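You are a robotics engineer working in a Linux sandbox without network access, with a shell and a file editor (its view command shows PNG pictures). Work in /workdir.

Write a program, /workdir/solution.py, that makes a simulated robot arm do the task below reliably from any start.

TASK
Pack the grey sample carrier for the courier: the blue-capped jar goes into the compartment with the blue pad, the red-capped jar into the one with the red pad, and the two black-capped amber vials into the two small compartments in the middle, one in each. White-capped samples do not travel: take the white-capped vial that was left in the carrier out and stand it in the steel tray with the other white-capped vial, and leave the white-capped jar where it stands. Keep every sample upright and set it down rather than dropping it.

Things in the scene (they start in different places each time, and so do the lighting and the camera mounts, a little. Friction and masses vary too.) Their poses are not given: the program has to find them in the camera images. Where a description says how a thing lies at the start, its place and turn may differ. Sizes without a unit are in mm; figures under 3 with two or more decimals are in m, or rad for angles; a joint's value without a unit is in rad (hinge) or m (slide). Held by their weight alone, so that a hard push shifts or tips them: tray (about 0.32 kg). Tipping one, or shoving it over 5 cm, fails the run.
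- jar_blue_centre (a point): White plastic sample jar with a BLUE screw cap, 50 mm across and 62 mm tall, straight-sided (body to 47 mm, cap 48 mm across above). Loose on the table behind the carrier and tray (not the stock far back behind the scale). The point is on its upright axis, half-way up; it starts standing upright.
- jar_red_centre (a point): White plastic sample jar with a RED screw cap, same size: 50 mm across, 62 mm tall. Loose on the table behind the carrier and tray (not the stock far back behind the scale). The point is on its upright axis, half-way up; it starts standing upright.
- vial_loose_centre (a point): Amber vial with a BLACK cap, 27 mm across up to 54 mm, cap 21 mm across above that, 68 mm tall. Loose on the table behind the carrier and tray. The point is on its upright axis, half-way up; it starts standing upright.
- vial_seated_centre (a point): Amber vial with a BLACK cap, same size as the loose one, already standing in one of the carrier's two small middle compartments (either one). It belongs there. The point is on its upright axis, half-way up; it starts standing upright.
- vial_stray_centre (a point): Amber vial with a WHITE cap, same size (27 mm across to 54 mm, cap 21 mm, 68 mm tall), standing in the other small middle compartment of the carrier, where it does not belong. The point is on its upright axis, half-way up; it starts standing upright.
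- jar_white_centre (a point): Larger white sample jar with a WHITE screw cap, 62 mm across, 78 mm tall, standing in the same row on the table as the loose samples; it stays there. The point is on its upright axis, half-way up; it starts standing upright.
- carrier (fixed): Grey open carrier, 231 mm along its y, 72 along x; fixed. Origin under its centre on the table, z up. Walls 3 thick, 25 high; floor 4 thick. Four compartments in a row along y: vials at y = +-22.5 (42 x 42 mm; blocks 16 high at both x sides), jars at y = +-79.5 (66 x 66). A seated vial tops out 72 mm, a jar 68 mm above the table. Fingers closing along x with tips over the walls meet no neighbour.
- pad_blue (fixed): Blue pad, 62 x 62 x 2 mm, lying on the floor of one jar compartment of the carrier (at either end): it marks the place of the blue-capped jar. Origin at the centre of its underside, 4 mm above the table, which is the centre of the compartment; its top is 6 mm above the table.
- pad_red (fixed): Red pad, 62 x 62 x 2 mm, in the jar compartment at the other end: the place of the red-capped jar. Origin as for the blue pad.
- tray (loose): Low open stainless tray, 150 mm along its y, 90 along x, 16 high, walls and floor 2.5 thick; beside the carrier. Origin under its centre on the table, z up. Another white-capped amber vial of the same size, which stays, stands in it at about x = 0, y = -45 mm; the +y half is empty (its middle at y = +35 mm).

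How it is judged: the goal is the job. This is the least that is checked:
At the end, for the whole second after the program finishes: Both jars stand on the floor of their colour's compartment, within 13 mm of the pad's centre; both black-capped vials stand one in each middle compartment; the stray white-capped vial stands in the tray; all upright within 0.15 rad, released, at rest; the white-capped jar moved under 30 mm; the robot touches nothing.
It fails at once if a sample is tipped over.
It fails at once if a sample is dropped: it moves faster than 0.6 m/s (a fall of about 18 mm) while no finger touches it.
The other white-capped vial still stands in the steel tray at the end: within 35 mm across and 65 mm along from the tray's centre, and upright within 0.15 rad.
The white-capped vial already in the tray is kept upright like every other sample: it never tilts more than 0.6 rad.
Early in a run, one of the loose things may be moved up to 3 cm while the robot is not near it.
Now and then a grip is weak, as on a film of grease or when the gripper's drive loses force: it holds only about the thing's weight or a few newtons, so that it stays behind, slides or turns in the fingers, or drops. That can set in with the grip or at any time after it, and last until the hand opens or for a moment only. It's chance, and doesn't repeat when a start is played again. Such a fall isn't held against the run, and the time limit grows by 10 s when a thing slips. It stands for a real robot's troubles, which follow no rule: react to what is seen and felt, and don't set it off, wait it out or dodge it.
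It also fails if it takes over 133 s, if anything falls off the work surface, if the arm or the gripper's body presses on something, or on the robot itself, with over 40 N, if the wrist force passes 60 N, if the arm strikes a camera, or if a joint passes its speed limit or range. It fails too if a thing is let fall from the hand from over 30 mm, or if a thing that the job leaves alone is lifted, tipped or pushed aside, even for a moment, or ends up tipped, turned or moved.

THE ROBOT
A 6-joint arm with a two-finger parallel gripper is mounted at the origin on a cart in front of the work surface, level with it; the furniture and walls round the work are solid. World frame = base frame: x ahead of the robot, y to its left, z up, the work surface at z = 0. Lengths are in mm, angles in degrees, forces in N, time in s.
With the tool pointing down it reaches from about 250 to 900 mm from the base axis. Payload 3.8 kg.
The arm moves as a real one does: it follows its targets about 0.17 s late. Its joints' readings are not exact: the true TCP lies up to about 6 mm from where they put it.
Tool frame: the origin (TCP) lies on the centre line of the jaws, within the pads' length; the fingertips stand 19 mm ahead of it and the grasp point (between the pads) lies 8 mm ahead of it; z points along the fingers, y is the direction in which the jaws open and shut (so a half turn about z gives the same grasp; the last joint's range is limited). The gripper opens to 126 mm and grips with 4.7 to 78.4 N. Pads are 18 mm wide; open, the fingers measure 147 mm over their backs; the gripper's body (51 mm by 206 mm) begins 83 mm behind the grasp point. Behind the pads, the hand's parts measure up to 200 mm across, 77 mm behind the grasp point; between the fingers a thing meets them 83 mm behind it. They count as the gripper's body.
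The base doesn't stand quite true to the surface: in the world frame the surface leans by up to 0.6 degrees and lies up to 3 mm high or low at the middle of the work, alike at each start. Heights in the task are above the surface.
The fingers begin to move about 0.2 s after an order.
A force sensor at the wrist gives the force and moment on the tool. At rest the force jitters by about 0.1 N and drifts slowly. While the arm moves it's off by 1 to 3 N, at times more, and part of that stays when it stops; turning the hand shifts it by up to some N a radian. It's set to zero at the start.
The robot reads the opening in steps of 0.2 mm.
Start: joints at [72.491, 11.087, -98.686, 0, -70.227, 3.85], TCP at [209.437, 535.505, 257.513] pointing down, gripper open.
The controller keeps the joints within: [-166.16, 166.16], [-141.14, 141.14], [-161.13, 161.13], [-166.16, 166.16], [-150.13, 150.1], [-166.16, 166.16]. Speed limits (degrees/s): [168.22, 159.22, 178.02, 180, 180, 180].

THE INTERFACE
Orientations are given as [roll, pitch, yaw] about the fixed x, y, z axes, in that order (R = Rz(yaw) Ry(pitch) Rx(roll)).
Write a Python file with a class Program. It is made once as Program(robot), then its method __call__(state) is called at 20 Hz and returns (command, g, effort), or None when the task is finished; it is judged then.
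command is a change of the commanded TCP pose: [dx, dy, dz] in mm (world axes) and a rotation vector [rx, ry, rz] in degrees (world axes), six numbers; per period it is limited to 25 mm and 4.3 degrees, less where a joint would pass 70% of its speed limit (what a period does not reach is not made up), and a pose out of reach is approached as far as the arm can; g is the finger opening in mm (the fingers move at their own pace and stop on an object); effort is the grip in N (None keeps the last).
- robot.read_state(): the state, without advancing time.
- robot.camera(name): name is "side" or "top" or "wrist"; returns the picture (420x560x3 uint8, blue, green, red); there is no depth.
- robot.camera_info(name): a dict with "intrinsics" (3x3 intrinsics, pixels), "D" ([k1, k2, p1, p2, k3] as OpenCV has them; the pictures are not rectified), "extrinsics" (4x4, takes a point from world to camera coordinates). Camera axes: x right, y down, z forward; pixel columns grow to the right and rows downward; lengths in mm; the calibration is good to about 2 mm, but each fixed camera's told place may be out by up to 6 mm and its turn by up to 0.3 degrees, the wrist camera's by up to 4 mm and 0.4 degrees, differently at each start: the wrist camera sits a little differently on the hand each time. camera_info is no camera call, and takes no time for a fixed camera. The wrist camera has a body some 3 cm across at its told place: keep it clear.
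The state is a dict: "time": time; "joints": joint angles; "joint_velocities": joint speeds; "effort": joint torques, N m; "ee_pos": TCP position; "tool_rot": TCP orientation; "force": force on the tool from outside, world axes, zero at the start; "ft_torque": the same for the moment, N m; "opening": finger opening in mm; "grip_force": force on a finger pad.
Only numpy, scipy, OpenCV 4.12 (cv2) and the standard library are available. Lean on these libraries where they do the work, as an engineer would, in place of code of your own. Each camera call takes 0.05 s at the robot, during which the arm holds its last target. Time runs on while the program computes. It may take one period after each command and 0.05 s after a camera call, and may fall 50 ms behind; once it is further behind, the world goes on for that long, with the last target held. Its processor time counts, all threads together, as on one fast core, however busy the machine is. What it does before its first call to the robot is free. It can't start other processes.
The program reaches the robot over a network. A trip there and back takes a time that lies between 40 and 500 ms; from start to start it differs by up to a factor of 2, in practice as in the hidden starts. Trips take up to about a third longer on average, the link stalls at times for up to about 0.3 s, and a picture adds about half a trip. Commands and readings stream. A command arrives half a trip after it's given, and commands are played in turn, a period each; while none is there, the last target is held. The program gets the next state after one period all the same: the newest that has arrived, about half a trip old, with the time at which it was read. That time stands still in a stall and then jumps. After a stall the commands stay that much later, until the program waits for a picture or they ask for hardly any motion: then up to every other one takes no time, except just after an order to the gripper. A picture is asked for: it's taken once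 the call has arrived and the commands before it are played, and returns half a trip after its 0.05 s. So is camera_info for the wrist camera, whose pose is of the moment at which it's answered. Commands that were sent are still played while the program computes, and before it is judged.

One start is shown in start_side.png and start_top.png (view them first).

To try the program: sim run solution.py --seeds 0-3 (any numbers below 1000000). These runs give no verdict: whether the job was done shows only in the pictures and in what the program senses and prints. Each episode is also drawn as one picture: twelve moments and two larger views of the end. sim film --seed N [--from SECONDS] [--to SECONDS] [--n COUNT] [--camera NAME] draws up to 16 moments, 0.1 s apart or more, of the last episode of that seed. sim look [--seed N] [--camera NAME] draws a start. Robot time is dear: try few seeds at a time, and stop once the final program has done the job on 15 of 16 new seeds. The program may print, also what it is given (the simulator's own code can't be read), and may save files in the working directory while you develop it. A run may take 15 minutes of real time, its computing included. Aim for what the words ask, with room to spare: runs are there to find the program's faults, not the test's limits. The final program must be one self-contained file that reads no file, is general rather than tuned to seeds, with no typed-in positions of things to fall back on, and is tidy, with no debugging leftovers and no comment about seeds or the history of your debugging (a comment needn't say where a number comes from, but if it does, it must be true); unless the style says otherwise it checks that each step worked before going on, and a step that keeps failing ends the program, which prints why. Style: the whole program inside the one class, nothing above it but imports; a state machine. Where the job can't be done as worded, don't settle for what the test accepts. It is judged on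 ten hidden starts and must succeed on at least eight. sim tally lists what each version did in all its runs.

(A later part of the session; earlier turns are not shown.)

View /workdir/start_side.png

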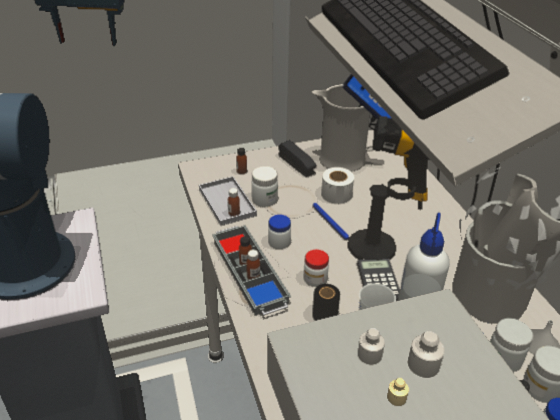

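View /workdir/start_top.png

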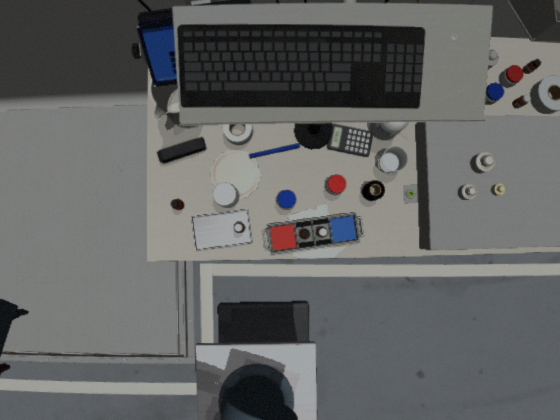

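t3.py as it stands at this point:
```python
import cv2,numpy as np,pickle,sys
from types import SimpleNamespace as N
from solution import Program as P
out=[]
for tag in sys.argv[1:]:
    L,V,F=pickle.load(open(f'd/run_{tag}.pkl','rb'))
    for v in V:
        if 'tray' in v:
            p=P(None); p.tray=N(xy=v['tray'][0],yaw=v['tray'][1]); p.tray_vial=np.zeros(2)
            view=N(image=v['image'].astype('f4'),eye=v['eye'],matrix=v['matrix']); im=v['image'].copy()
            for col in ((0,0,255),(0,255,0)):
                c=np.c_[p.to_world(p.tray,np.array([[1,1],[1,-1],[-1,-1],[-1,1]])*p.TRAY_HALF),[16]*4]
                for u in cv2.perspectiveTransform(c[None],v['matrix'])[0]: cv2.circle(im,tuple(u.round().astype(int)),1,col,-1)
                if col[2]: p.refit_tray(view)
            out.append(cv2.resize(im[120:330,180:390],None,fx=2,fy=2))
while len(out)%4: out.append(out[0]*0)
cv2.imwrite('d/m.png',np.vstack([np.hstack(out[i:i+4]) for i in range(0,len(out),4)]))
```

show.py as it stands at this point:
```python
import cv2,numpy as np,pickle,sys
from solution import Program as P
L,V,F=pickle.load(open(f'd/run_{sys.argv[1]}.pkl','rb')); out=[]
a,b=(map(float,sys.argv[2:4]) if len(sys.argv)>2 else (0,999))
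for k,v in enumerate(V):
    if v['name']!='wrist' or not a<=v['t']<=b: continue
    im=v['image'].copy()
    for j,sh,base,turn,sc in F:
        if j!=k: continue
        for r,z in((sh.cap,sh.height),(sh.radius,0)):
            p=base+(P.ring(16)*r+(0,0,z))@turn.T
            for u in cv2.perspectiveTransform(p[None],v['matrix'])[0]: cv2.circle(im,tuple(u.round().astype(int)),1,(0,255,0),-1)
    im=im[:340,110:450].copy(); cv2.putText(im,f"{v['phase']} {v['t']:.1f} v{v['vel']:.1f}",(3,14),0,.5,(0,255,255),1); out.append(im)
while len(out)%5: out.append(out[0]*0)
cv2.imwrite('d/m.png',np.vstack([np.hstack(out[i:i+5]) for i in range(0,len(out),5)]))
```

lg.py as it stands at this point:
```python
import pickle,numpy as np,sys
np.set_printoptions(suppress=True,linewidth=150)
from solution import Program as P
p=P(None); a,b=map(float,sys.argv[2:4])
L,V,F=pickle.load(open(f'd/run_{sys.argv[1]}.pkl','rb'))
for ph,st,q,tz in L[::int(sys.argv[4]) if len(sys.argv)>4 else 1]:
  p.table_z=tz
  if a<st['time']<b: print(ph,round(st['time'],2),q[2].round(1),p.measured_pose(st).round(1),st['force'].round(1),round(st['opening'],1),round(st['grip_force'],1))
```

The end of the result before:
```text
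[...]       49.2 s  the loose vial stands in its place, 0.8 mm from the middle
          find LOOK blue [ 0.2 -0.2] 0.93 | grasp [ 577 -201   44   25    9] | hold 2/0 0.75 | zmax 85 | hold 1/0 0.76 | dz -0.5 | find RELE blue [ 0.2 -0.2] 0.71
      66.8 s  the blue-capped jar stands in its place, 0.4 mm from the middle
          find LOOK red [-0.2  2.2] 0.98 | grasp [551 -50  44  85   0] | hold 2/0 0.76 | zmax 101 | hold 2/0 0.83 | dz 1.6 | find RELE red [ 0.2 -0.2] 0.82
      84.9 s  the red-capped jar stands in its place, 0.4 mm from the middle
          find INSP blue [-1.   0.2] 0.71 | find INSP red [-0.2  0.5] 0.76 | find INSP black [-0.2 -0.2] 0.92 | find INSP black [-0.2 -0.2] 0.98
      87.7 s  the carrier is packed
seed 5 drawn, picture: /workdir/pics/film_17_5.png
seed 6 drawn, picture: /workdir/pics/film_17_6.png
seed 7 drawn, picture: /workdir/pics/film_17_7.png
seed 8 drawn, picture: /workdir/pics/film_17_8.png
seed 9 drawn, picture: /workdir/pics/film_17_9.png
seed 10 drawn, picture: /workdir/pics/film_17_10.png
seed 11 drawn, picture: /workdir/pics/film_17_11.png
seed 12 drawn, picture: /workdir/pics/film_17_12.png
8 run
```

```bash
cd /workdir; python3 t3.py d3ea 2b4c 4c76 890f; cp d/m.png d/a.png; python3 show.py d3ea 15 31; cp d/m.png d/b.png; python3 show.py 890f 50 66; cp d/m.png d/c.png; python3 show.py 4c76 9 24;  python3 -c "
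import cv2,numpy as np
I=[cv2.imread(f'd/{n}.png') for n in 'abcm']
cv2.imwrite('d/s.png',np.vstack([i[:,:1680] for i in I]))"; python3 lg.py d3ea 22 27.5 4;echo; python3 lg.py 890f 54.5 63 3; echo; python3 lg.py 4c76 13.5 16.3 2
```

View /workdir/d/s.png

View /workdir/pics/film_17_12.png

```text
SET_DOWN 22.18 80.8 [417.8 113.6  84.   83.9   0.1] [-0.2  0.3  0. ] 26.7 10.4
SET_DOWN 22.37 78.9 [418.2 113.8  83.5  83.9   0.2] [-0.7  0.4 -0.3] 26.7 10.4
SET_DOWN 22.58 71.5 [418.  113.3  81.   84.    0.1] [-0.5 -0.4 -0.6] 26.7 10.4
SET_DOWN 22.78 62.5 [417.8 113.2  76.1  84.    0.1] [-0.9 -0.1  0.1] 26.7 10.4
SET_DOWN 22.98 55.1 [417.3 113.   67.6  84.    0. ] [0.1 0.1 0.1] 26.7 10.4
SET_DOWN 23.18 53.6 [417.1 112.9  58.6  84.   -0. ] [-0.6  0.4 -0. ] 26.7 10.4
SET_DOWN 23.38 52.4 [417.  112.9  54.   84.   -0. ] [-0.6  0.   0.2] 26.7 10.4
SET_DOWN 23.58 51.3 [417.5 113.1  53.   84.    0. ] [-0.5 -0.3 -0. ] 26.7 10.4
SET_DOWN 23.78 50.1 [417.4 113.   51.7  84.    0. ] [-0.3  0.  -0.5] 26.7 10.4
SET_DOWN 23.98 48.9 [417.3 113.   50.4  84.    0. ] [-0.4  0.3 -0.3] 26.7 10.4
SET_DOWN 24.18 47.7 [417.3 113.   49.2  84.    0. ] [-0.1  0.1 -0.3] 26.7 10.4
SET_DOWN 24.38 46.5 [417.3 113.   48.   84.    0. ] [-0.3 -0.1 -0.2] 26.7 10.4
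SET_DOWN 24.57 45.4 [417.3 113.   46.9  84.    0. ] [-0.3  0.  -0.1] 26.7 10.4
SET_DOWN 24.78 44.2 [417.3 113.   45.7  84.    0. ] [-0.2  0.5  0.2] 26.7 10.4
SET_DOWN 24.98 43.0 [417.3 113.   44.5  84.    0. ] [-0.3  0.4 -0.1] 26.7 10.4
SET_DOWN 25.18 41.8 [417.3 113.   43.3  84.    0. ] [-0.3  0.1 -0.5] 26.7 10.4
SET_DOWN 25.38 40.6 [417.4 113.   42.2  84.    0. ] [-0.8 -0.1  0.8] 26.7 10.4
SET_DOWN 25.58 39.5 [417.3 113.   41.   84.    0. ] [-0.5  0.3  1.1] 26.7 10.4
SET_DOWN 25.78 38.3 [417.3 113.   39.8  84.    0. ] [-0.9  0.3  1.2] 26.7 10.4
SET_DOWN 25.98 37.1 [417.3 113.   38.6  84.    0. ] [-0.6  0.5  1.2] 26.7 10.4
SET_DOWN 26.18 36.5 [417.3 113.   37.4  84.    0. ] [-0.2  0.3  1.4] 26.7 10.4
SET_DOWN 26.38 36.5 [417.3 113.   36.3  84.    0. ] [-0.  -0.   1.3] 26.7 10.4
SET_DOWN 26.58 36.5 [417.3 113.   36.2  84.    0. ] [-0.2 -0.1  1.2] 26.7 10.4
SET_DOWN 26.78 36.5 [417.3 113.   36.1  84.    0. ] [-0.3 -0.1  1.2] 26.7 10.4
SET_DOWN 26.98 36.5 [417.3 113.   36.1  84.    0. ] [-0.1 -0.1  1.1] 26.7 10.4
SET_DOWN 27.18 36.9 [417.3 113.   36.1  84.    0. ] [-0.3 -0.1  1.2] 26.7 10.4
RELEASE 27.38 36.9 [417.3 113.   36.1  84.    0. ] [-0.  -0.   1.4] 26.7 10.4

GRASP 54.6 43.0 [598.9  73.9  42.7  26.4   6. ] [-0.3 -1.1  0.3] 68.0 0.0
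GRASP 54.76 43.0 [599.1  73.9  42.8  26.4   6. ] [-0.4 -1.   0.2] 68.0 0.0
GRASP 54.82 43.0 [599.1  73.9  42.8  26.4   6. ] [-0.3 -0.9 -0.2] 67.7 0.0
GRASP 55.06 43.0 [599.1  74.   42.8  26.4   6. ] [-0.4 -0.9  0.4] 49.6 12.0
LIFT 55.2 46.5 [599.1  74.   42.8  26.4   6. ] [-0.4 -1.3  0.3] 49.6 12.0
LIFT 55.36 53.5 [599.1  74.   42.8  26.4   6. ] [-0.1 -0.8  0.2] 49.6 12.0
LIFT 55.51 60.5 [599.1  74.   42.8  26.4   6. ] [-0.4 -0.8  0.3] 49.6 12.0
LIFT 55.65 67.5 [597.2  73.8  44.2  26.4   5.7] [-0.2 -1.  -1.5] 49.6 12.0
LIFT 55.79 74.5 [596.1  73.7  50.6  26.5   5.7] [ 0.2 -1.5 -2.2] 49.6 12.0
LIFT 55.96 81.5 [596.3  74.3  60.   26.5   5.8] [-0.1 -0.6 -1.2] 49.6 12.0
LIFT 56.11 85.0 [598.2  75.   68.6  26.4   6. ] [-0.3  0.  -1.4] 49.6 12.0
LIFT 56.26 85.0 [598.5  75.1  75.8  26.4   6. ] [ 0.2 -0.5 -1.7] 49.6 12.0
LIFT 56.4 85.0 [598.8  75.3  81.8  26.4   6.1] [ 0.5 -0.9 -0.7] 49.4 12.0
SLIPPED 56.82 85.0 [598.8  74.6  84.5  26.5   6. ] [-0.2 -0.6 -1.6] 49.4 12.0
SLIPPED 56.97 85.0 [598.8  74.5  84.5  26.5   6. ] [-0.2 -0.5 -1.4] 49.4 12.0
SLIPPED 57.12 85.0 [598.8  74.5  84.5  26.5   6. ] [-0.1 -0.6 -1.4] 49.4 12.0
SLIPPED 57.47 85.0 [598.8  74.5  84.5  26.5   6. ] [-0.2 -0.6 -1.2] 49.4 12.0
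SLIPPED 57.62 85.0 [603.5  75.   87.4  27.    7.3] [ 1.5 -0.3 -1.3] 49.4 12.0
SLIPPED 57.77 85.0 [604.5  77.5  87.5  27.3  12.8] [-0.4 -1.  -1.4] 49.4 12.0
SET_DOWN 57.92 85.0 [601.1  78.9  86.9  27.5  20.1] [-0.  -2.  -1.6] 49.4 12.0
SET_DOWN 58.07 84.1 [599.5  78.8  86.9  27.3  26.6] [-1.  -0.7 -1.6] 49.4 12.0
SET_DOWN 58.22 82.8 [599.6  76.   87.   27.1  29.2] [-1.  -0.8 -1.4] 49.4 12.0
SET_DOWN 58.37 81.5 [601.7  75.8  87.4  27.   30. ] [ 0.1 -1.1 -1.1] 49.4 12.0
SET_DOWN 58.51 80.2 [601.   75.3  86.3  26.8  30.2] [-0.2 -1.3 -1. ] 49.4 12.0
SET_DOWN 58.67 78.9 [600.6  74.6  85.1  26.7  30.3] [-0.2 -1.5 -1. ] 49.4 12.0
SET_DOWN 58.82 77.6 [599.8  74.2  81.7  26.5  30.1] [-0.5 -0.8 -1.7] 49.4 12.0
SET_DOWN 58.97 76.2 [599.2  74.1  79.1  26.5  30. ] [-0.8 -0.7 -1.2] 49.4 12.0
SET_DOWN 59.12 74.9 [599.1  74.   77.5  26.5  30. ] [-0.4 -0.6 -0.8] 49.4 12.0
SET_DOWN 59.27 73.6 [599.1  74.   76.2  26.5  30. ] [-0.5 -1.3 -0.6] 49.4 12.0
SET_DOWN 59.42 72.3 [599.   74.   74.8  26.5  30. ] [-0.4 -0.9 -1. ] 49.4 12.0
SET_DOWN 59.57 71.0 [599.   74.   73.5  26.5  30. ] [-0.7 -1.1 -0.4] 49.4 12.0
SET_DOWN 59.72 67.7 [599.   74.   72.1  26.5  30. ] [-0.4 -1.2 -0.9] 49.4 12.0
SET_DOWN 59.86 61.2 [599.1  74.   70.9  26.5  30. ] [-0.4 -1.2 -0.9] 49.4 12.0
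SET_DOWN 60.01 54.7 [599.2  74.1  68.   26.5  30. ] [-0.5 -0.6 -0.9] 49.4 12.0
SET_DOWN 60.17 51.4 [598.8  74.   61.3  26.5  30. ] [-0.4 -1.8 -0.5] 49.4 12.0
SET_DOWN 60.31 51.4 [598.4  74.   54.9  26.4  29.9] [-2.1  0.1  9.2] 49.4 12.0
SET_DOWN 60.47 56.7 [599.4  73.4  52.   26.4  30.1] [1.1 0.2 9.8] 49.6 12.0
SET_DOWN 60.52 63.2 [598.9  73.5  51.2  26.4  30. ] [ 0.2 -0.8  4.3] 49.6 12.0
SLIPPED 60.76 64.9 [598.6  72.7  50.8  25.9  29.9] [-0.8 -1.   0.8] 49.6 12.0
SLIPPED 60.91 64.9 [598.   72.6  53.6  26.1  29.8] [ 0.1 -0.8 -1.8] 49.6 12.0
SLIPPED 61.07 64.9 [599.   72.   61.1  26.2  30. ] [-0.9 -1.4 -1.4] 49.6 12.0
SET_DOWN 61.4 64.4 [599.2  72.8  64.6  26.3  30. ] [-0.4 -1.1 -1.2] 49.6 12.0
SET_DOWN 61.54 59.3 [599.   73.6  64.5  26.4  30. ] [-0.4 -1.1 -1.5] 49.6 12.0
SET_DOWN 61.7 53.1 [599.   73.9  64.6  26.6  30. ] [-0.1 -1.1 -1.5] 49.6 12.0
SET_DOWN 61.85 51.1 [598.5  75.5  62.5  26.9  30.1] [-0.6 -0.8 -1.1] 49.6 12.0
SET_DOWN 62.0 50.2 [597.8  76.   54.6  26.8  29.9] [ 0.  -0.7 -1. ] 49.6 12.0
SET_DOWN 62.14 50.5 [597.6  76.1  50.6  26.7  29.9] [ 0.1 -1.1  3.7] 49.6 12.0
RELEASE 62.29 51.4 [597.8  76.3  49.8  26.7  29.9] [ 0.3 -0.4  3.6] 49.6 12.0
RELEASE 62.44 51.4 [597.8  75.2  49.5  26.6  29.9] [-0.1 -0.9  2.1] 49.6 12.0
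RELEASE 62.59 51.4 [597.8  74.6  49.4  26.3  29.9] [-0.5 -1.  -0.2] 54.4 0.0
RELEASE 62.74 54.5 [598.2  74.3  49.7  26.2  29.9] [-0.1 -1.  -0.1] 65.4 0.0
RELEASE 62.89 62.1 [598.9  74.   50.1  26.2  30. ] [-0.3 -1.3  0.5] 65.9 0.0

GRASP 13.54 47.0 [ 451.5 -215.    46.8   86.9   -0. ] [-0.3 -0.4 -0.3] 45.0 0.0
GRASP 13.64 47.0 [ 451.7 -215.1   46.8   86.9   -0. ] [-0.2 -0.5 -0.1] 45.0 0.0
GRASP 13.72 47.0 [ 451.8 -215.1   46.8   86.9   -0. ] [-0.2 -0.2 -0.1] 45.0 0.0
GRASP 13.83 47.0 [ 451.9 -215.1   46.7   86.9   -0. ] [-0.1 -0.4  0. ] 42.4 0.0
GRASP 13.93 47.0 [ 451.9 -215.1   46.8   86.9   -0. ] [-0.3 -0.4  1.7] 26.7 14.1
GRASP 14.03 47.0 [ 451.9 -215.1   46.7   86.9   -0. ] [-0.2 -0.5  0.7] 26.7 12.0
LIFT 14.13 48.8 [ 451.9 -215.1   46.8   86.9   -0. ] [ 0.  -0.4 -0.3] 26.9 5.0
LIFT 14.24 52.9 [ 451.8 -215.1   46.7   86.9   -0. ] [-0.1 -0.4  0.2] 26.9 2.0
LIFT 14.34 57.7 [ 451.9 -215.1   46.7   86.9   -0. ] [-0.  -0.3 -0. ] 26.9 2.0
LIFT 14.43 62.4 [ 451.9 -215.1   46.7   86.9   -0. ] [-0.2 -0.5 -0.2] 26.9 2.0
LIFT 14.53 67.2 [ 450.8 -214.7   47.4   86.9    0. ] [-0.4 -0.2 -0.4] 26.9 2.0
LIFT 14.64 71.9 [ 449.  -214.    51.8   86.9    0.1] [ 0.2 -0.5 -0.2] 26.9 2.0
LIFT 14.73 76.7 [ 448.4 -213.8   56.9   86.9    0.1] [-0.2  0.2 -0.1] 26.9 2.0
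LIFT 14.84 81.4 [ 449.3 -214.2   63.7   86.9    0. ] [-0.1 -0.5  0. ] 26.7 2.0
LIFT 14.93 84.4 [ 450.9 -214.3   69.1   86.9    0. ] [-0.4 -0.7 -0.1] 25.6 2.4
LIFT 15.04 85.0 [ 451.6 -214.6   74.9   86.8    0. ] [-0.1  0.5 -0.1] 20.8 2.0
LIFT 15.12 85.0 [ 451.7 -214.6   78.8   86.9    0. ] [-0.4 -0.6 -0.3] 20.6 2.0
LIFT 15.24 85.0 [ 452.  -214.8   82.9   86.9    0. ] [-1.  -0.2  3. ] 18.2 2.5
LIFT 15.26 85.0 [ 452.1 -214.8   83.4   86.9    0. ] [-0.9 -0.2  3.3] 16.8 1.6
SLIPPED 15.68 85.0 [ 452.6 -215.    85.2   86.9    0. ] [ 0.6 -0.5  3.5] 2.1 2.0
SLIPPED 15.77 85.0 [ 452.5 -215.    85.2   86.8    0. ] [ 0.6 -0.5  3.8] 2.1 2.0
SLIPPED 15.88 85.0 [ 452.5 -215.    85.2   86.8    0. ] [ 0.7 -0.3  3.6] 2.1 2.0
SLIPPED 15.97 85.0 [ 452.5 -215.    85.2   86.8    0. ] [ 0.9 -0.6  3.8] 2.1 2.0
SLIPPED 16.28 85.0 [ 452.5 -215.    85.2   86.9    0. ] [ 0.6 -0.3  3.9] 2.1 2.0
```

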